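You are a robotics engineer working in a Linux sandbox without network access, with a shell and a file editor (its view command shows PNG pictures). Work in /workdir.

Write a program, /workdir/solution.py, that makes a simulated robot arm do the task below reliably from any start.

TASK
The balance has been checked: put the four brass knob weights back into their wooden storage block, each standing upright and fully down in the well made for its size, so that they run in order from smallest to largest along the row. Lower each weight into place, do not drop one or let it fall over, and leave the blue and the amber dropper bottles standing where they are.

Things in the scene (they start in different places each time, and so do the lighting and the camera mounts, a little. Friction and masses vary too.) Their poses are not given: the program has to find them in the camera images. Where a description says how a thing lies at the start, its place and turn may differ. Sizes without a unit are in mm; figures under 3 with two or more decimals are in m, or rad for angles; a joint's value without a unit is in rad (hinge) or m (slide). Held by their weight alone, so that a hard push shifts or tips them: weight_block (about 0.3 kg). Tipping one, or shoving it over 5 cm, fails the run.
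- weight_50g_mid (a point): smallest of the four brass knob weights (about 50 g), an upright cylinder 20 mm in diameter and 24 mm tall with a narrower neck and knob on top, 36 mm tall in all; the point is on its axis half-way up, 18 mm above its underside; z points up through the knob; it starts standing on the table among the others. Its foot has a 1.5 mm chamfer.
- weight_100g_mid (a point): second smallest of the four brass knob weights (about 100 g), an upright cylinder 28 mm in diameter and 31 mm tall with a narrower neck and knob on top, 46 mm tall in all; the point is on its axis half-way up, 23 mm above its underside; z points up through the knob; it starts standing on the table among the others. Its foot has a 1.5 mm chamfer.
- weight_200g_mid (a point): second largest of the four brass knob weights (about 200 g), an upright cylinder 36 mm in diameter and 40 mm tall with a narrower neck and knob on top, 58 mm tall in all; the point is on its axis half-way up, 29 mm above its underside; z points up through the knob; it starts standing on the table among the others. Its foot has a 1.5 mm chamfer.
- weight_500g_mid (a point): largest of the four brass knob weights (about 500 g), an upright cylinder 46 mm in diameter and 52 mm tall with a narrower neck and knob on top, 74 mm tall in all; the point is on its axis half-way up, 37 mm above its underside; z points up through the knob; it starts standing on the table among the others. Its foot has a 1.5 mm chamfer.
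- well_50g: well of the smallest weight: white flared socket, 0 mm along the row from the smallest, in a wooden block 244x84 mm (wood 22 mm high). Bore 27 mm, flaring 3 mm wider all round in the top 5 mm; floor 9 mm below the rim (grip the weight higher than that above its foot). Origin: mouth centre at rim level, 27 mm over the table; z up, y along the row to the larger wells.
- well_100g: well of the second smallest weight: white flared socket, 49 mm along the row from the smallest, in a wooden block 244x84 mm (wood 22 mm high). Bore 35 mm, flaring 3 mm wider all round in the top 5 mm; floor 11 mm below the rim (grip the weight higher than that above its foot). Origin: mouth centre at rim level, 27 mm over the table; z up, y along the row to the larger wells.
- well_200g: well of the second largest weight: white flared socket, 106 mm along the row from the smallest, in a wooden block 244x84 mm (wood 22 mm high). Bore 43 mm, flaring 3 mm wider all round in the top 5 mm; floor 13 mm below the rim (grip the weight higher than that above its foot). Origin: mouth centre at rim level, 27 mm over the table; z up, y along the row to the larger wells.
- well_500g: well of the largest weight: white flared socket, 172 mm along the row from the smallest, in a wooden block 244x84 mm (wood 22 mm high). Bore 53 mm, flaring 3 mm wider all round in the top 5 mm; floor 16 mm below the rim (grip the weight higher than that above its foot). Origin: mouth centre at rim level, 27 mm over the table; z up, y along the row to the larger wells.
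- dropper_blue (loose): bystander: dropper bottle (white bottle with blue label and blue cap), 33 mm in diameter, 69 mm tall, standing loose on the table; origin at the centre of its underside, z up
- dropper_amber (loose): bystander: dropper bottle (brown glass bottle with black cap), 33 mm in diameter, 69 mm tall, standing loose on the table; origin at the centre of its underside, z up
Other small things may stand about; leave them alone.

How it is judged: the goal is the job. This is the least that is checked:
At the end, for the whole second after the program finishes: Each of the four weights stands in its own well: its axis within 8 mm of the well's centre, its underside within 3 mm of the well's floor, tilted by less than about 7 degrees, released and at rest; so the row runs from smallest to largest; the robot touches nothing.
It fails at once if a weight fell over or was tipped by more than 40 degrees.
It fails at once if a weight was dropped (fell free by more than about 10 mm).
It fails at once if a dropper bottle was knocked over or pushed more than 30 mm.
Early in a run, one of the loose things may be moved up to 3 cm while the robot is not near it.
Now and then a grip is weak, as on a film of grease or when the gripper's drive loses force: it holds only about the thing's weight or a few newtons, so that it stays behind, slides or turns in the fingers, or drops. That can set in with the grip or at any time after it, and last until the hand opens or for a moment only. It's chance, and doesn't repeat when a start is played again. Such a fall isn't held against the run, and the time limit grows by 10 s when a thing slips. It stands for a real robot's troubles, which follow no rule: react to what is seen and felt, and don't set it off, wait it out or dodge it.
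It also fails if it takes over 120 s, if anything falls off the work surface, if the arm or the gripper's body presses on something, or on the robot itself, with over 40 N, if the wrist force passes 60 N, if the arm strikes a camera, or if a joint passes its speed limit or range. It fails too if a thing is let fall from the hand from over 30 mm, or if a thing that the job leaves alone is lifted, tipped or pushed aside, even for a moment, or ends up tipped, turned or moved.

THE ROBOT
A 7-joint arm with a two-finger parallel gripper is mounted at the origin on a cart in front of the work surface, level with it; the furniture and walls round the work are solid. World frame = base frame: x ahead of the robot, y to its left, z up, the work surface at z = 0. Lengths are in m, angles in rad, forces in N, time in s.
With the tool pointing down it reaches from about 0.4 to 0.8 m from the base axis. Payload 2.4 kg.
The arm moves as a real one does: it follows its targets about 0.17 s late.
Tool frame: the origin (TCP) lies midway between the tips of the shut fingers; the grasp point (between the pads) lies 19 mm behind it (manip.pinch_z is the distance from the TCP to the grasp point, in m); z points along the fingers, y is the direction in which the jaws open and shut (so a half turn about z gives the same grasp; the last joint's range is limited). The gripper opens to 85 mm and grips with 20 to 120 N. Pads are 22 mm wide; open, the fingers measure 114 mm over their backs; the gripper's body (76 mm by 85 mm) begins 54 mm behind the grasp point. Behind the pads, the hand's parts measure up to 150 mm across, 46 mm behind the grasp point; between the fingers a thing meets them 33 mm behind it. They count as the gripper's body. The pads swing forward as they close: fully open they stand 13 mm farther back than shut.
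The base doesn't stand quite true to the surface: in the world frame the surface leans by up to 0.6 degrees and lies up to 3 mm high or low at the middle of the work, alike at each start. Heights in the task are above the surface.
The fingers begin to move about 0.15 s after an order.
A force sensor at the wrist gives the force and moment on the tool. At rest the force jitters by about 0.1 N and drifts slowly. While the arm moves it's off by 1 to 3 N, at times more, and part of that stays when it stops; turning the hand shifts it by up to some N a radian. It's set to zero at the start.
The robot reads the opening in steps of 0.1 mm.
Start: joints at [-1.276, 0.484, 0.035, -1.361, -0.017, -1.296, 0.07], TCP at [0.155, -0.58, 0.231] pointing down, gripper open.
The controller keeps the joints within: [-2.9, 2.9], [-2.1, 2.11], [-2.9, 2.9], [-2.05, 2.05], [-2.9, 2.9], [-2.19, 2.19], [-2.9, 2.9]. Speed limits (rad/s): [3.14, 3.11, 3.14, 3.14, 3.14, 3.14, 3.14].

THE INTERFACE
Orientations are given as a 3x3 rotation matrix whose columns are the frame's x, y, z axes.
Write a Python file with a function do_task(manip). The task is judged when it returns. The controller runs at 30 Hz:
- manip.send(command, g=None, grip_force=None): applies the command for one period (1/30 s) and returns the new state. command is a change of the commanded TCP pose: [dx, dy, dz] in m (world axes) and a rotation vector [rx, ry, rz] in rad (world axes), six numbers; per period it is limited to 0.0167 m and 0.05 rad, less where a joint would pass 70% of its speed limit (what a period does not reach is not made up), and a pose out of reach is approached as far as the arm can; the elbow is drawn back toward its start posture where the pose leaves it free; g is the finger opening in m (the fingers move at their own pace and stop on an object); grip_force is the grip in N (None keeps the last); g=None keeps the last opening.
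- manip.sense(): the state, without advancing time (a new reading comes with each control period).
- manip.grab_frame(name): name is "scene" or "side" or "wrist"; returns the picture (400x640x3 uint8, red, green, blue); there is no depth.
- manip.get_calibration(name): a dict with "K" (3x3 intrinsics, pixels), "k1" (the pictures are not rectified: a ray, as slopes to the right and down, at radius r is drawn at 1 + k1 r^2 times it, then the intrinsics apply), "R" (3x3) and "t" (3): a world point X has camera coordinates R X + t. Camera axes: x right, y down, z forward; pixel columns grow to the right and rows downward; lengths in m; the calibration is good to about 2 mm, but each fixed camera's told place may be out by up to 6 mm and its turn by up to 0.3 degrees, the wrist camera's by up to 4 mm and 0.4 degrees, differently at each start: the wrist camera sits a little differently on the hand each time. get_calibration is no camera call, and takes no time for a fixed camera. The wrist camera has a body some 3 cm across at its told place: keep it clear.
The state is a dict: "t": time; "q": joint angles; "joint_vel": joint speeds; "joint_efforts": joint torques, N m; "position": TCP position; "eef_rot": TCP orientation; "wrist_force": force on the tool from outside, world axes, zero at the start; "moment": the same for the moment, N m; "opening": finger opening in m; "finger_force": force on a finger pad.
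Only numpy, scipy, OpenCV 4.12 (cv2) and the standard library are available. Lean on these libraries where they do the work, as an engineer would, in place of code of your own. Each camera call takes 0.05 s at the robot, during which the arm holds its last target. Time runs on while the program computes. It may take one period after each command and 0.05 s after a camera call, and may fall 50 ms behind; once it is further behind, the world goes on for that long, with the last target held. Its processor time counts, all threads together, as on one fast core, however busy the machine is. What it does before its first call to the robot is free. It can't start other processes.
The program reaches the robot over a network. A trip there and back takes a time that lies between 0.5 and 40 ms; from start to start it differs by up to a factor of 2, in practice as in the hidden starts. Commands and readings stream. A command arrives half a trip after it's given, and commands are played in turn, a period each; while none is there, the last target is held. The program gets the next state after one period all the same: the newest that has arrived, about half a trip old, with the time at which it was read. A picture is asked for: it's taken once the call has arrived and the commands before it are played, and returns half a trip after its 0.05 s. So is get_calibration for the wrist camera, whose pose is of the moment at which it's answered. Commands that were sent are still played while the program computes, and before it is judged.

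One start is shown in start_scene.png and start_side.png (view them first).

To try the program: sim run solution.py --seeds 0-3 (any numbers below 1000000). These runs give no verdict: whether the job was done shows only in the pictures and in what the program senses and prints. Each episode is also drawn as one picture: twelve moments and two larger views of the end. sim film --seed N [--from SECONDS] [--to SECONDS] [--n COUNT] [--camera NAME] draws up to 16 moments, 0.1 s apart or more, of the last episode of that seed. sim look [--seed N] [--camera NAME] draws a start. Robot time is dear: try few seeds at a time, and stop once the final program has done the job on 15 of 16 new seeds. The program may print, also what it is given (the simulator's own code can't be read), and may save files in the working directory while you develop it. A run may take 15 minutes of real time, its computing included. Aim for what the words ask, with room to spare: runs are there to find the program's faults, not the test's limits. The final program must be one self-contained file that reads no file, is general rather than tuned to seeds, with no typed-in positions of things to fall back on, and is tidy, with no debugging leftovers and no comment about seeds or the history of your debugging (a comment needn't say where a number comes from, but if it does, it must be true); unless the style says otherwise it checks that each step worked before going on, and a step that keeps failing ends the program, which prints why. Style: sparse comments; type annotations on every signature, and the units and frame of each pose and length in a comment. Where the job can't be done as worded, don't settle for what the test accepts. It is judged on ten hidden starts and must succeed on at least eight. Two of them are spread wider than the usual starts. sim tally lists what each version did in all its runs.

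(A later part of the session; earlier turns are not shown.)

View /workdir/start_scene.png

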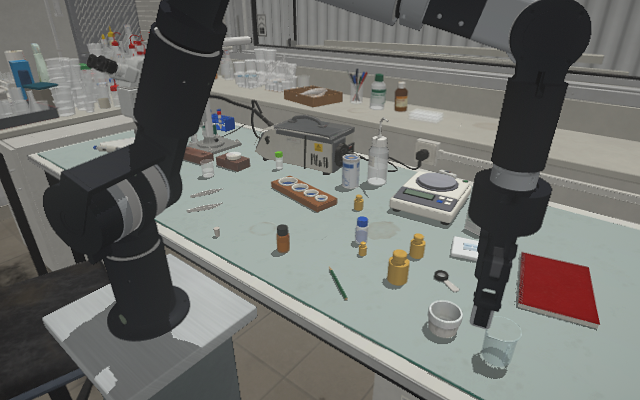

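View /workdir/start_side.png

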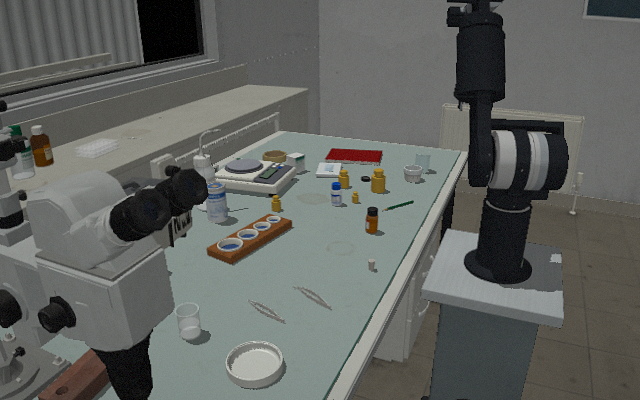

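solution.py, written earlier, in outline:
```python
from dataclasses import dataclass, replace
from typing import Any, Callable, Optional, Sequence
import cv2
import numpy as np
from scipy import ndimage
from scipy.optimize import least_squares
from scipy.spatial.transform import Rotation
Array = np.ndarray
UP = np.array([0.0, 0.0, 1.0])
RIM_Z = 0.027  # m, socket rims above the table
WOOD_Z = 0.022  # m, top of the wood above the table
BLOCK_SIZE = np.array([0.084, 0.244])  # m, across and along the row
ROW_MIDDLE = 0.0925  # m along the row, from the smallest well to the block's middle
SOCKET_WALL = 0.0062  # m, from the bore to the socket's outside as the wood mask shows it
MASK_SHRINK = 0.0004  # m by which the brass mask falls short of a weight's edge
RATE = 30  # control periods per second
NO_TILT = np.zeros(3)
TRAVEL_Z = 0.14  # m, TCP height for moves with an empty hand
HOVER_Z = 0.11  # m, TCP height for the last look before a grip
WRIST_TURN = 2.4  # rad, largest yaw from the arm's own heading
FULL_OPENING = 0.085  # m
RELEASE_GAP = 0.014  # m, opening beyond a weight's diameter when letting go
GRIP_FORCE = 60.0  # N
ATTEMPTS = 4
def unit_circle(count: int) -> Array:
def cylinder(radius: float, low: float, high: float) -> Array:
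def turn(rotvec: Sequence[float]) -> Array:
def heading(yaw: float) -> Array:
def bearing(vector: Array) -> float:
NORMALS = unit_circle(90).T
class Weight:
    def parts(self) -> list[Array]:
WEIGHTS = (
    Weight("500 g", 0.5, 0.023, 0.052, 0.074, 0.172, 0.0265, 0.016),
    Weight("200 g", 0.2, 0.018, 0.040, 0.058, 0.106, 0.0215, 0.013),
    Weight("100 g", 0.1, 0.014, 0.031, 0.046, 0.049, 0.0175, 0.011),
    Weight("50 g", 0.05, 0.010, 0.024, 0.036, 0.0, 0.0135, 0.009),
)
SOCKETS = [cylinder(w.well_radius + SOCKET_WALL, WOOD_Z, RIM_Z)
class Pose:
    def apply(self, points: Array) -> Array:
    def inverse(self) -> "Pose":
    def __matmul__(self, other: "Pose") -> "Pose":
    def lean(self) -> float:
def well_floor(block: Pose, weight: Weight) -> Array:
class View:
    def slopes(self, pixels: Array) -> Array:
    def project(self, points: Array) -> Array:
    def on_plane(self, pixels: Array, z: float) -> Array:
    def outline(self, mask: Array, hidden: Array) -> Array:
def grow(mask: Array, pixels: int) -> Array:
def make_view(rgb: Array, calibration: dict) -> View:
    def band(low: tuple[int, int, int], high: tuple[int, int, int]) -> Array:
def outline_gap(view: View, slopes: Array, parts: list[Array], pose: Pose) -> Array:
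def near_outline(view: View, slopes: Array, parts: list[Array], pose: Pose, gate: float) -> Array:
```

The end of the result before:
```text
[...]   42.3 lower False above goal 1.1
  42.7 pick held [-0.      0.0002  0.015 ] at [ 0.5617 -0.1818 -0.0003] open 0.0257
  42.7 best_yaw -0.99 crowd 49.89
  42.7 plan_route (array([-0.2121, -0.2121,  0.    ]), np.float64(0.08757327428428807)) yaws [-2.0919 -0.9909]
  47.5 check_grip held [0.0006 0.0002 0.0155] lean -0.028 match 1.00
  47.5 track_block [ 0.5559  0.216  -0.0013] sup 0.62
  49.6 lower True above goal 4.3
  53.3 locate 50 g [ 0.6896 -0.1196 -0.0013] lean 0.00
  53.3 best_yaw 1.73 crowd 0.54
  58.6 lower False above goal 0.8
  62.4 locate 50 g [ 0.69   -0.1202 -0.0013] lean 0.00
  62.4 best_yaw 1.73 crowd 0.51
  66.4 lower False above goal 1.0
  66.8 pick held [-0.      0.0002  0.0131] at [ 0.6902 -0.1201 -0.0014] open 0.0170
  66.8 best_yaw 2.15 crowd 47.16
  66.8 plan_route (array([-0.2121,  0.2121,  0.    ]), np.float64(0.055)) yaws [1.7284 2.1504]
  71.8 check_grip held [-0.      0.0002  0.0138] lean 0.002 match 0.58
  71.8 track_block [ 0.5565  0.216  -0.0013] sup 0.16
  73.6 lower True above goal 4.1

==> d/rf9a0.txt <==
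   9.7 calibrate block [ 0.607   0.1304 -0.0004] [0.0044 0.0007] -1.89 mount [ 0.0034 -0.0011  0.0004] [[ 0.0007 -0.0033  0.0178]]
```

```bash
cd /workdir; cat > show.py <<'E'
import sys,pickle,cv2,numpy as np
from solution import *
F,S,T=pickle.load(open(f'd/{sys.argv[1]}.pkl','rb'))
a,b=(float(x) for x in sys.argv[2:4])
I=[]
for n,im,k,t in F:
    if n=='wrist' and a<=t<=b:
        v=make_view(im,k); im=im.copy(); im[grow(v.brass,1)&~v.brass]=(255,0,255)
        cv2.putText(im,f'{t:.1f}',(5,390),0,.8,(255,255,0),2); I.append(im)
I=I[:12]
while len(I)%3: I.append(I[0]*0)
cv2.imwrite(sys.argv[4] if len(sys.argv)>4 else 'm.png',np.vstack([np.hstack(I[i:i+3]) for i in range(0,len(I),3)])[...,::-1])
E
python3 show.py rf9a0 0 15; python3 show.py rbe03 30 80 m2.png
```

View /workdir/m.png

View /workdir/m2.png

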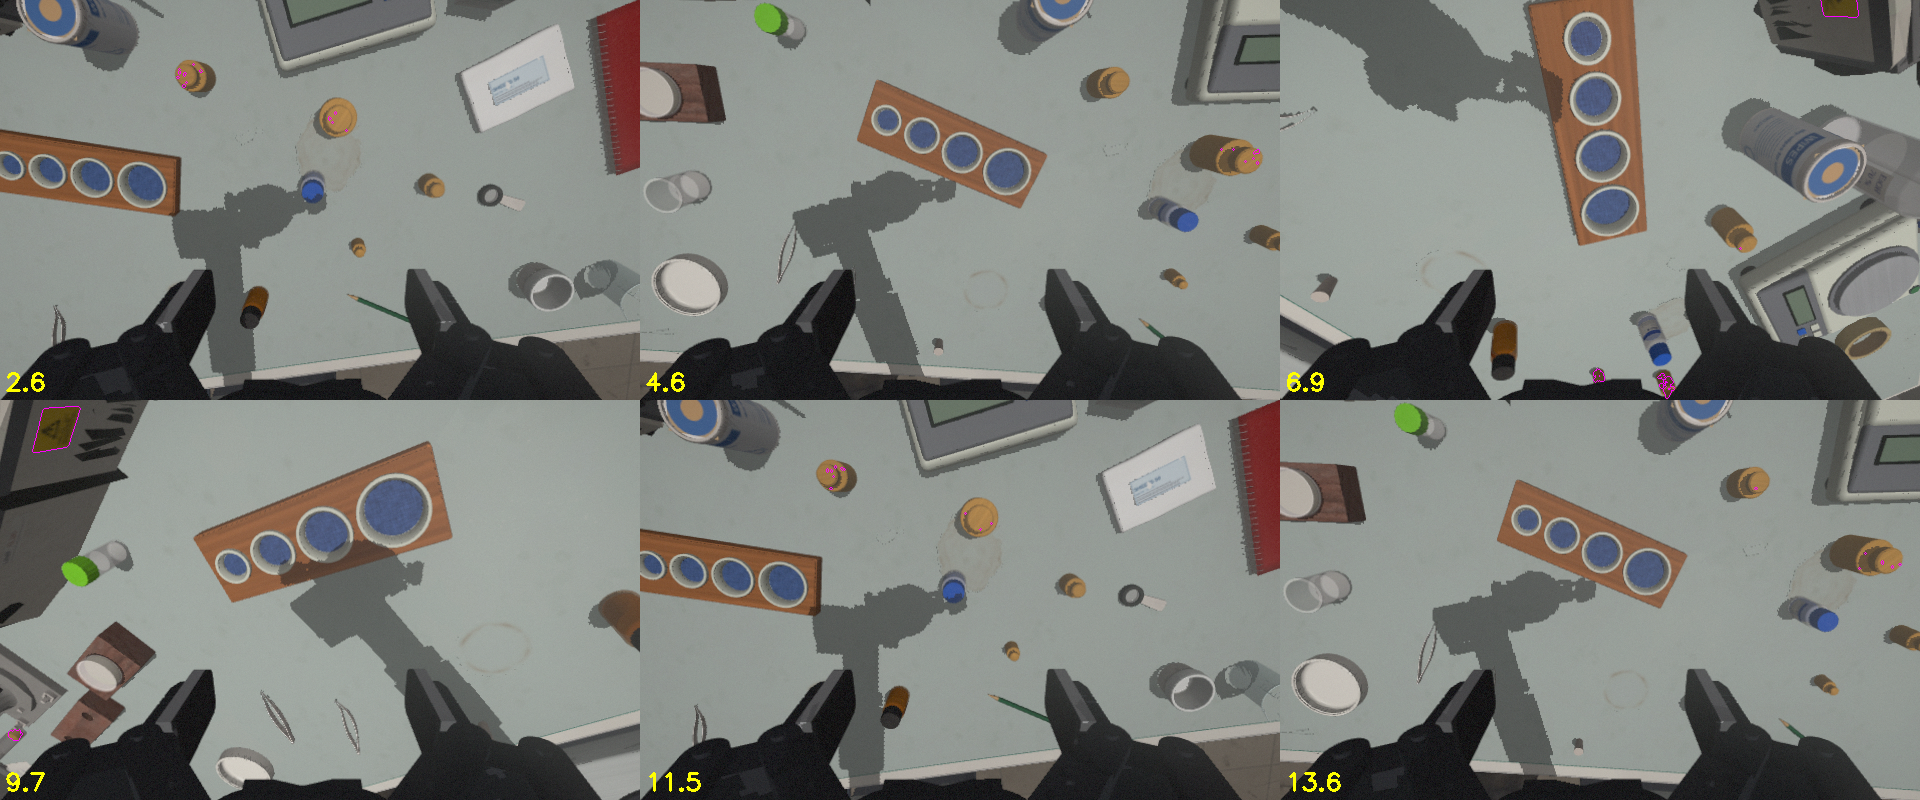

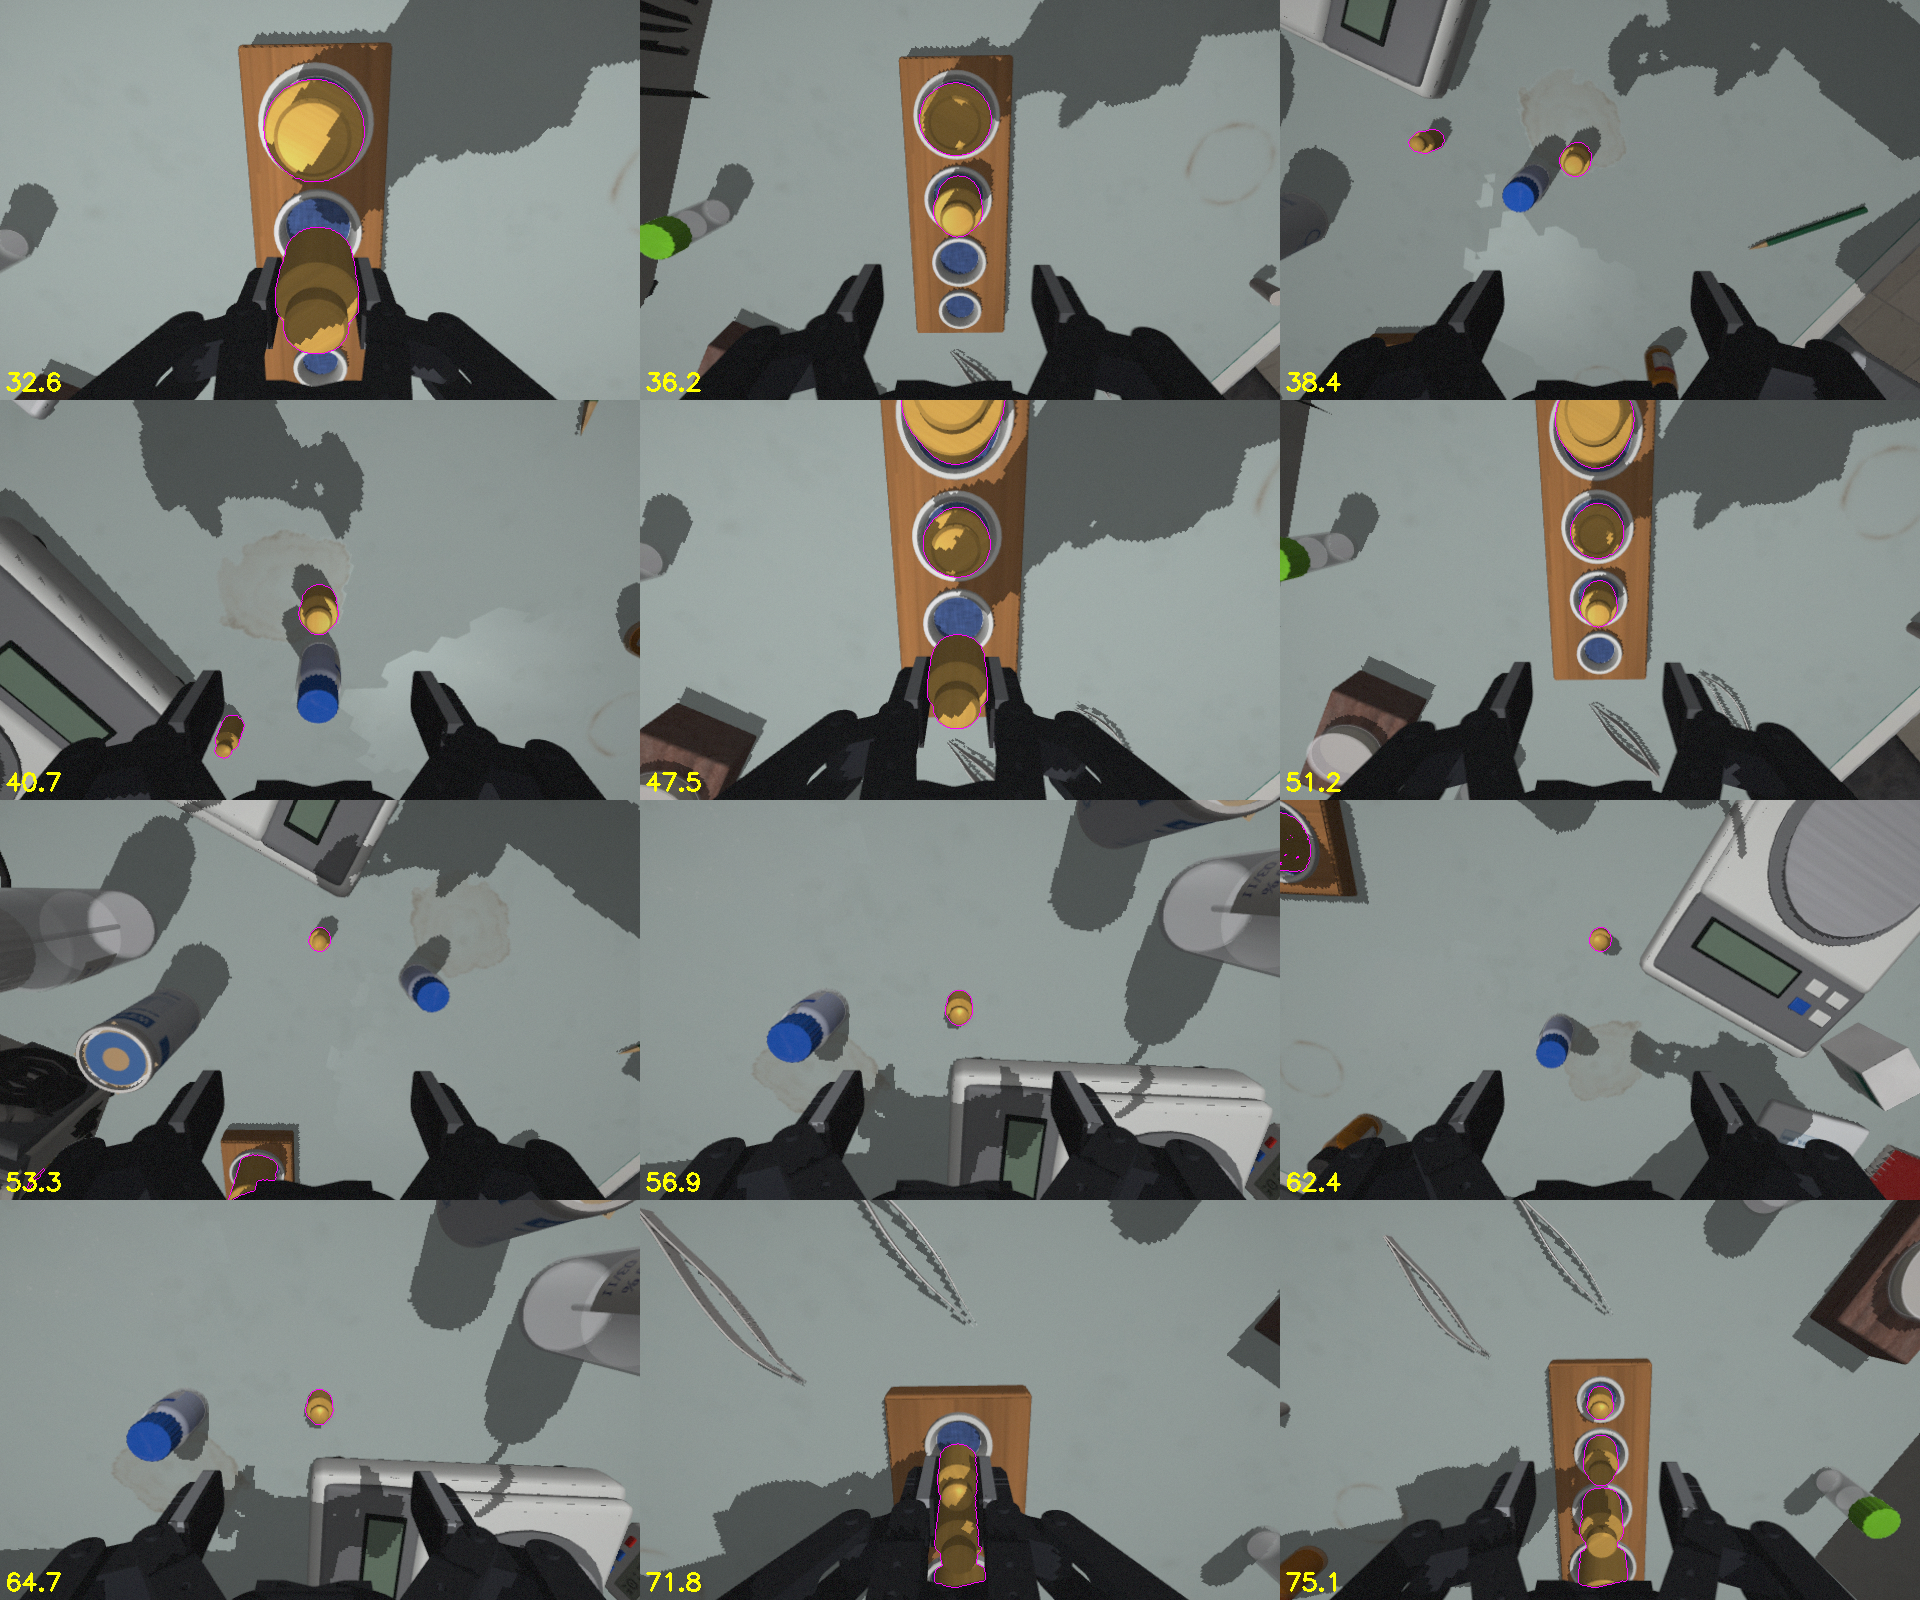

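```bash
cd /workdir; cat > plot.py <<'E'
import sys,pickle,numpy as np
np.set_printoptions(precision=1,suppress=True,linewidth=170)
F,S,T=pickle.load(open(f'd/{sys.argv[1]}.pkl','rb'))
a,b=(float(x) for x in sys.argv[2:4]); k=int(sys.argv[4]) if len(sys.argv)>4 else 1
for c,g,s in S[::k]:
    if a<=s['t']<=b: print(f"{s['t']:.2f}",s['position']*1e3,s['wrist_force'],f"o {s['opening']*1e3:.1f} ff {s['finger_force']:.1f}",g if g is not None else '')
E
python3 plot.py rbe03 20.3 21.6; python3 plot.py rbe03 66.3 68 2; python3 plot.py rbe03 73.2 74.3
cat > tops.py <<'E'
import sys,pickle,cv2,numpy as np
from solution import *
O=[]
for n in sys.argv[1:]:
  F,S,T=pickle.load(open(f'd/{n}.pkl','rb'));o=[]
  for (tops,bx,a,b,y),(bow,h) in T[:4]:
    im=np.zeros((350,500),'u1'); px=lambda p:np.c_[250-p[:,1]*450,450-p[:,0]*450].astype('i4')
    for p,t in zip(px(tops),tops): cv2.circle(im,tuple(map(int,p)),2,int(min(255,t[2]*1700)),-1)
    im=cv2.applyColorMap(im,cv2.COLORMAP_TURBO)
    cv2.polylines(im,[px(along(np.array([a,(a+b)/2+bow,b]),np.linspace(0,1,30)))],False,(255,255,255)); o.append(im)
  O.append(np.hstack((o+[o[0]*0]*4)[:4]))
cv2.imwrite('m.png',np.vstack(O))
E
python3 tops.py rbe03
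```

View /workdir/m.png

```text
20.31 [599.1 149.4  45.2] [ 0.2  0.3 -5.2] o 44.3 ff 61.8 
20.34 [599.2 149.4  44.7] [ 0.2 -0.1 -5.5] o 44.3 ff 61.8 
20.38 [599.3 149.4  44.2] [ 0.3  0.3 -5.8] o 44.3 ff 61.8 
20.41 [599.4 149.4  43.8] [ 0.2  0.3 -5.5] o 44.3 ff 61.8 
20.44 [599.5 149.4  43.4] [ 0.2  0.4 -5.1] o 44.3 ff 61.8 
20.48 [599.5 149.4  43. ] [ 0.4  0.4 -5.2] o 44.3 ff 61.8 
20.51 [599.6 149.4  42.6] [-0.1  0.4 -5.5] o 44.3 ff 61.8 
20.54 [599.6 149.5  42.2] [ 0.4  0.3 -5.7] o 44.3 ff 61.8 
20.57 [599.6 149.5  41.8] [ 0.1  0.4 -5.7] o 44.3 ff 61.8 
20.61 [599.6 149.5  41.4] [ 0.3  0.7 -5.3] o 44.3 ff 61.8 
20.64 [599.6 149.5  40.9] [ 0.2  0.5 -5.3] o 44.3 ff 61.8 
20.68 [599.6 149.5  40.5] [ 0.2  0.7 -5.4] o 44.3 ff 61.8 
20.71 [599.6 149.5  40.1] [ 0.6  0.6 -5.4] o 44.3 ff 61.8 
20.74 [599.6 149.5  39.7] [ 0.1  0.4 -5.1] o 44.3 ff 61.8 
20.77 [599.6 149.5  39.3] [ 0.1  0.6 -5.3] o 44.3 ff 61.8 
20.81 [599.6 149.5  38.9] [-0.1  0.4 -5.4] o 44.3 ff 61.8 
20.84 [599.6 149.4  38.4] [-0.   0.1 -5.3] o 44.3 ff 61.8 
20.88 [599.6 149.4  38. ] [ 0.1  0.2 -5.3] o 44.3 ff 61.8 
20.91 [599.6 149.4  37.6] [-0.2  0.6 -2.7] o 44.3 ff 62.0 
20.94 [599.6 149.4  37.6] [-2.   0.8  6.1] o 44.3 ff 62.8 
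20.98 [599.6 149.4  37.6] [-2.3  0.9  6.3] o 44.3 ff 62.9 
21.01 [599.6 149.4  37.6] [-2.8  0.7  7. ] o 44.3 ff 62.9 
21.04 [599.6 149.4  37.6] [-3.4  0.8  7.5] o 44.3 ff 63.0 
21.07 [599.7 149.4  37.6] [-2.2  1.   7.4] o 44.3 ff 63.0 0.06
21.11 [599.7 149.4  37.5] [-3.   0.9  8. ] o 44.3 ff 63.0 
21.14 [599.7 149.4  37.5] [-3.4  0.7  7.8] o 44.3 ff 63.1 
21.18 [599.8 149.4  37.6] [-2.4  0.9  6.1] o 44.3 ff 63.1 
21.21 [599.8 149.4  37.6] [-2.9  0.5  6.1] o 44.3 ff 63.1 
21.24 [599.8 149.5  37.4] [-0.6  0.6 -1. ] o 47.7 ff 0.0 
21.27 [599.9 149.5  37.4] [0.2 1.1 0.4] o 52.5 ff 0.0 
21.31 [599.9 149.4  37.4] [ 0.1  0.7 -0.1] o 57.3 ff 0.0 
21.34 [599.9 149.4  37.4] [ 0.2  0.6 -0. ] o 59.8 ff 0.0 
21.38 [599.9 149.4  37.3] [ 0.3  0.8 -0. ] o 60.0 ff 0.0 
21.41 [599.8 149.4  37.3] [ 0.1  0.4 -0.3] o 60.0 ff 0.0 
21.44 [599.8 149.3  37.3] [ 0.2  0.5 -0.3] o 60.0 ff 0.0 
21.48 [599.8 149.3  37.3] [ 0.1  0.6 -0.1] o 60.0 ff 0.0 
21.51 [599.7 149.4  37.3] [ 0.1  0.6 -0.2] o 60.0 ff 0.0 
21.54 [599.7 149.4  37.4] [ 0.3  0.7 -0.2] o 60.0 ff 0.0 
21.57 [599.7 149.4  37.5] [-0.1  0.4 -0.3] o 60.0 ff 0.0 
66.32 [ 689.7 -120.    13.8] [-2.9  2.1 -0.3] o 40.1 ff 0.0 
66.38 [ 689.9 -120.    12.6] [-3.2  1.7 -0.1] o 40.1 ff 0.0 
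66.45 [ 689.9 -120.1   12.1] [-3.3  1.5 -0.1] o 40.1 ff 0.0 
66.52 [ 689.9 -120.1   11.9] [-3.2  1.6 -0. ] o 40.1 ff 0.0 
66.58 [ 689.8 -120.    11.7] [-3.2  1.7  0. ] o 36.5 ff 0.0 
66.65 [ 689.7 -120.    11.6] [-3.2  1.6 -0.3] o 26.8 ff 0.0 
66.72 [ 689.6 -120.1   11.6] [-6.1  2.5  8. ] o 17.3 ff 53.3 
66.78 [ 690.  -120.1   11.7] [-3.4  1.9  0.3] o 17.0 ff 58.6 
66.85 [ 690.  -120.1   11.7] [-4.   1.9  2.4] o 17.0 ff 58.7 
66.98 [ 690.2 -120.1   11.7] [-4.1  2.   2.1] o 17.0 ff 58.7 
67.05 [ 690.2 -120.2   11.7] [-3.9  1.9  1.6] o 17.0 ff 58.7 
67.12 [ 690.3 -120.1   11.8] [-3.5  1.8 -0.6] o 17.0 ff 58.6 
67.18 [ 690.  -119.9   12. ] [-3.1  1.8 -0.9] o 17.0 ff 58.6 
67.25 [ 689.3 -119.8   14.1] [-3.   2.1 -1.5] o 17.0 ff 58.6 
67.32 [ 689.1 -119.8   19.3] [-2.7  1.3 -1.5] o 17.0 ff 58.6 
67.38 [ 689.6 -120.    27.1] [-3.3  2.4 -1. ] o 17.0 ff 58.6 
67.45 [ 690.3 -120.1   36. ] [-3.6  1.8 -1.5] o 17.0 ff 58.6 
67.52 [ 690.9 -120.2   43.9] [-3.9  1.6 -0.6] o 17.0 ff 58.6 
67.58 [ 691.2 -120.3   49.7] [-3.2  1.9 -0.1] o 17.0 ff 58.6 
67.65 [ 691.1 -120.3   52.8] [-3.   1.5 -0.3] o 17.0 ff 58.6 
67.72 [ 690.7 -120.1   54. ] [-3.1  1.9 -0.8] o 17.0 ff 58.6 
67.78 [ 690.5 -119.6   54.7] [-2.6  1.3 -0.4] o 17.0 ff 58.6 
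67.85 [ 688.6 -117.5   54.9] [-2.2  1.3 -0.4] o 17.0 ff 58.6 
67.92 [ 684.1 -111.7   54.5] [-1.5  1.8 -0.8] o 17.0 ff 58.6 
67.98 [ 676.6 -101.8   54.2] [-3.1  0.8 -1.1] o 17.0 ff 58.6 
73.22 [505.6 293.2  33.8] [-3.7  1.3 -0.3] o 17.0 ff 58.6 
73.26 [505.6 293.2  33.4] [-3.5  1.1 -0.4] o 17.0 ff 58.6 
73.29 [505.6 293.2  33. ] [-3.5  1.  -0.4] o 17.0 ff 58.6 
73.33 [505.6 293.2  32.6] [-3.7  1.  -0.6] o 17.0 ff 58.6 
73.36 [505.6 293.2  32.2] [-3.6  1.  -0.3] o 17.0 ff 58.6 
73.39 [505.7 293.2  31.8] [-3.4  0.9 -0.3] o 17.0 ff 58.6 
73.42 [505.7 293.2  31.4] [-3.4  1.3 -0.2] o 17.0 ff 58.6 
73.46 [505.7 293.2  31. ] [-3.7  0.9 -0.1] o 17.0 ff 58.6 
73.49 [505.7 293.2  30.6] [-3.6  1.  -0.1] o 17.0 ff 58.6 
73.53 [505.7 293.2  30.2] [-4.3  0.8  5.1] o 17.0 ff 59.0 
73.56 [505.7 293.2  30.1] [-4.9  1.1 10.9] o 17.0 ff 59.6 
73.59 [505.8 293.1  30. ] [-5.4  1.  11.7] o 17.0 ff 59.8 
73.62 [505.7 293.1  30. ] [-5.   1.2 10.7] o 17.0 ff 59.7 
73.66 [505.7 293.1  30.1] [-4.5  1.5 10.3] o 17.0 ff 59.7 
73.69 [505.7 293.1  30.1] [-4.4  1.5  9.7] o 17.0 ff 59.7 0.034
73.72 [505.7 293.1  30.1] [-3.9  1.7  9.4] o 17.0 ff 59.6 
73.76 [505.7 293.1  30.1] [-3.5  1.5  8.6] o 17.0 ff 59.5 
73.79 [505.7 293.1  30.1] [-3.3  1.9  8.4] o 17.0 ff 59.5 
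73.83 [505.7 293.1  30.1] [-3.1  1.9  8.2] o 17.0 ff 59.4 
73.86 [505.5 293.   30. ] [-3.9  0.7  0.2] o 20.5 ff 0.0 
73.89 [505.4 293.1  29.9] [-3.4  1.2  0.7] o 25.3 ff 0.0 
73.92 [505.3 293.   29.8] [-3.5  1.2  0.2] o 30.2 ff 0.0 
73.96 [505.3 293.   29.7] [-3.8  1.   0.3] o 33.5 ff 0.0 
73.99 [505.2 293.   29.7] [-3.7  1.1  0.3] o 33.9 ff 0.0 
74.03 [505.2 292.9  29.6] [-3.6  1.2  0.2] o 34.0 ff 0.0 
74.06 [505.1 292.9  29.6] [-3.7  1.2  0.4] o 34.0 ff 0.0 
74.09 [505.2 292.9  29.6] [-3.7  1.1  0.5] o 34.0 ff 0.0 
74.12 [505.2 292.9  29.7] [-3.4  1.1  0.5] o 34.0 ff 0.0 
74.16 [505.3 293.   29.8] [-3.4  1.2  0.4] o 34.0 ff 0.0 
74.19 [505.4 293.   29.9] [-3.4  1.1  0.3] o 34.0 ff 0.0 
74.22 [505.3 293.   30. ] [-3.5  1.3  0.3] o 34.0 ff 0.0 
74.26 [505.2 292.9  30.2] [-3.4  1.5 -0. ] o 34.0 ff 0.0 
74.29 [504.9 292.8  30.8] [-3.7  1.5 -0.3] o 34.0 ff 0.0
```

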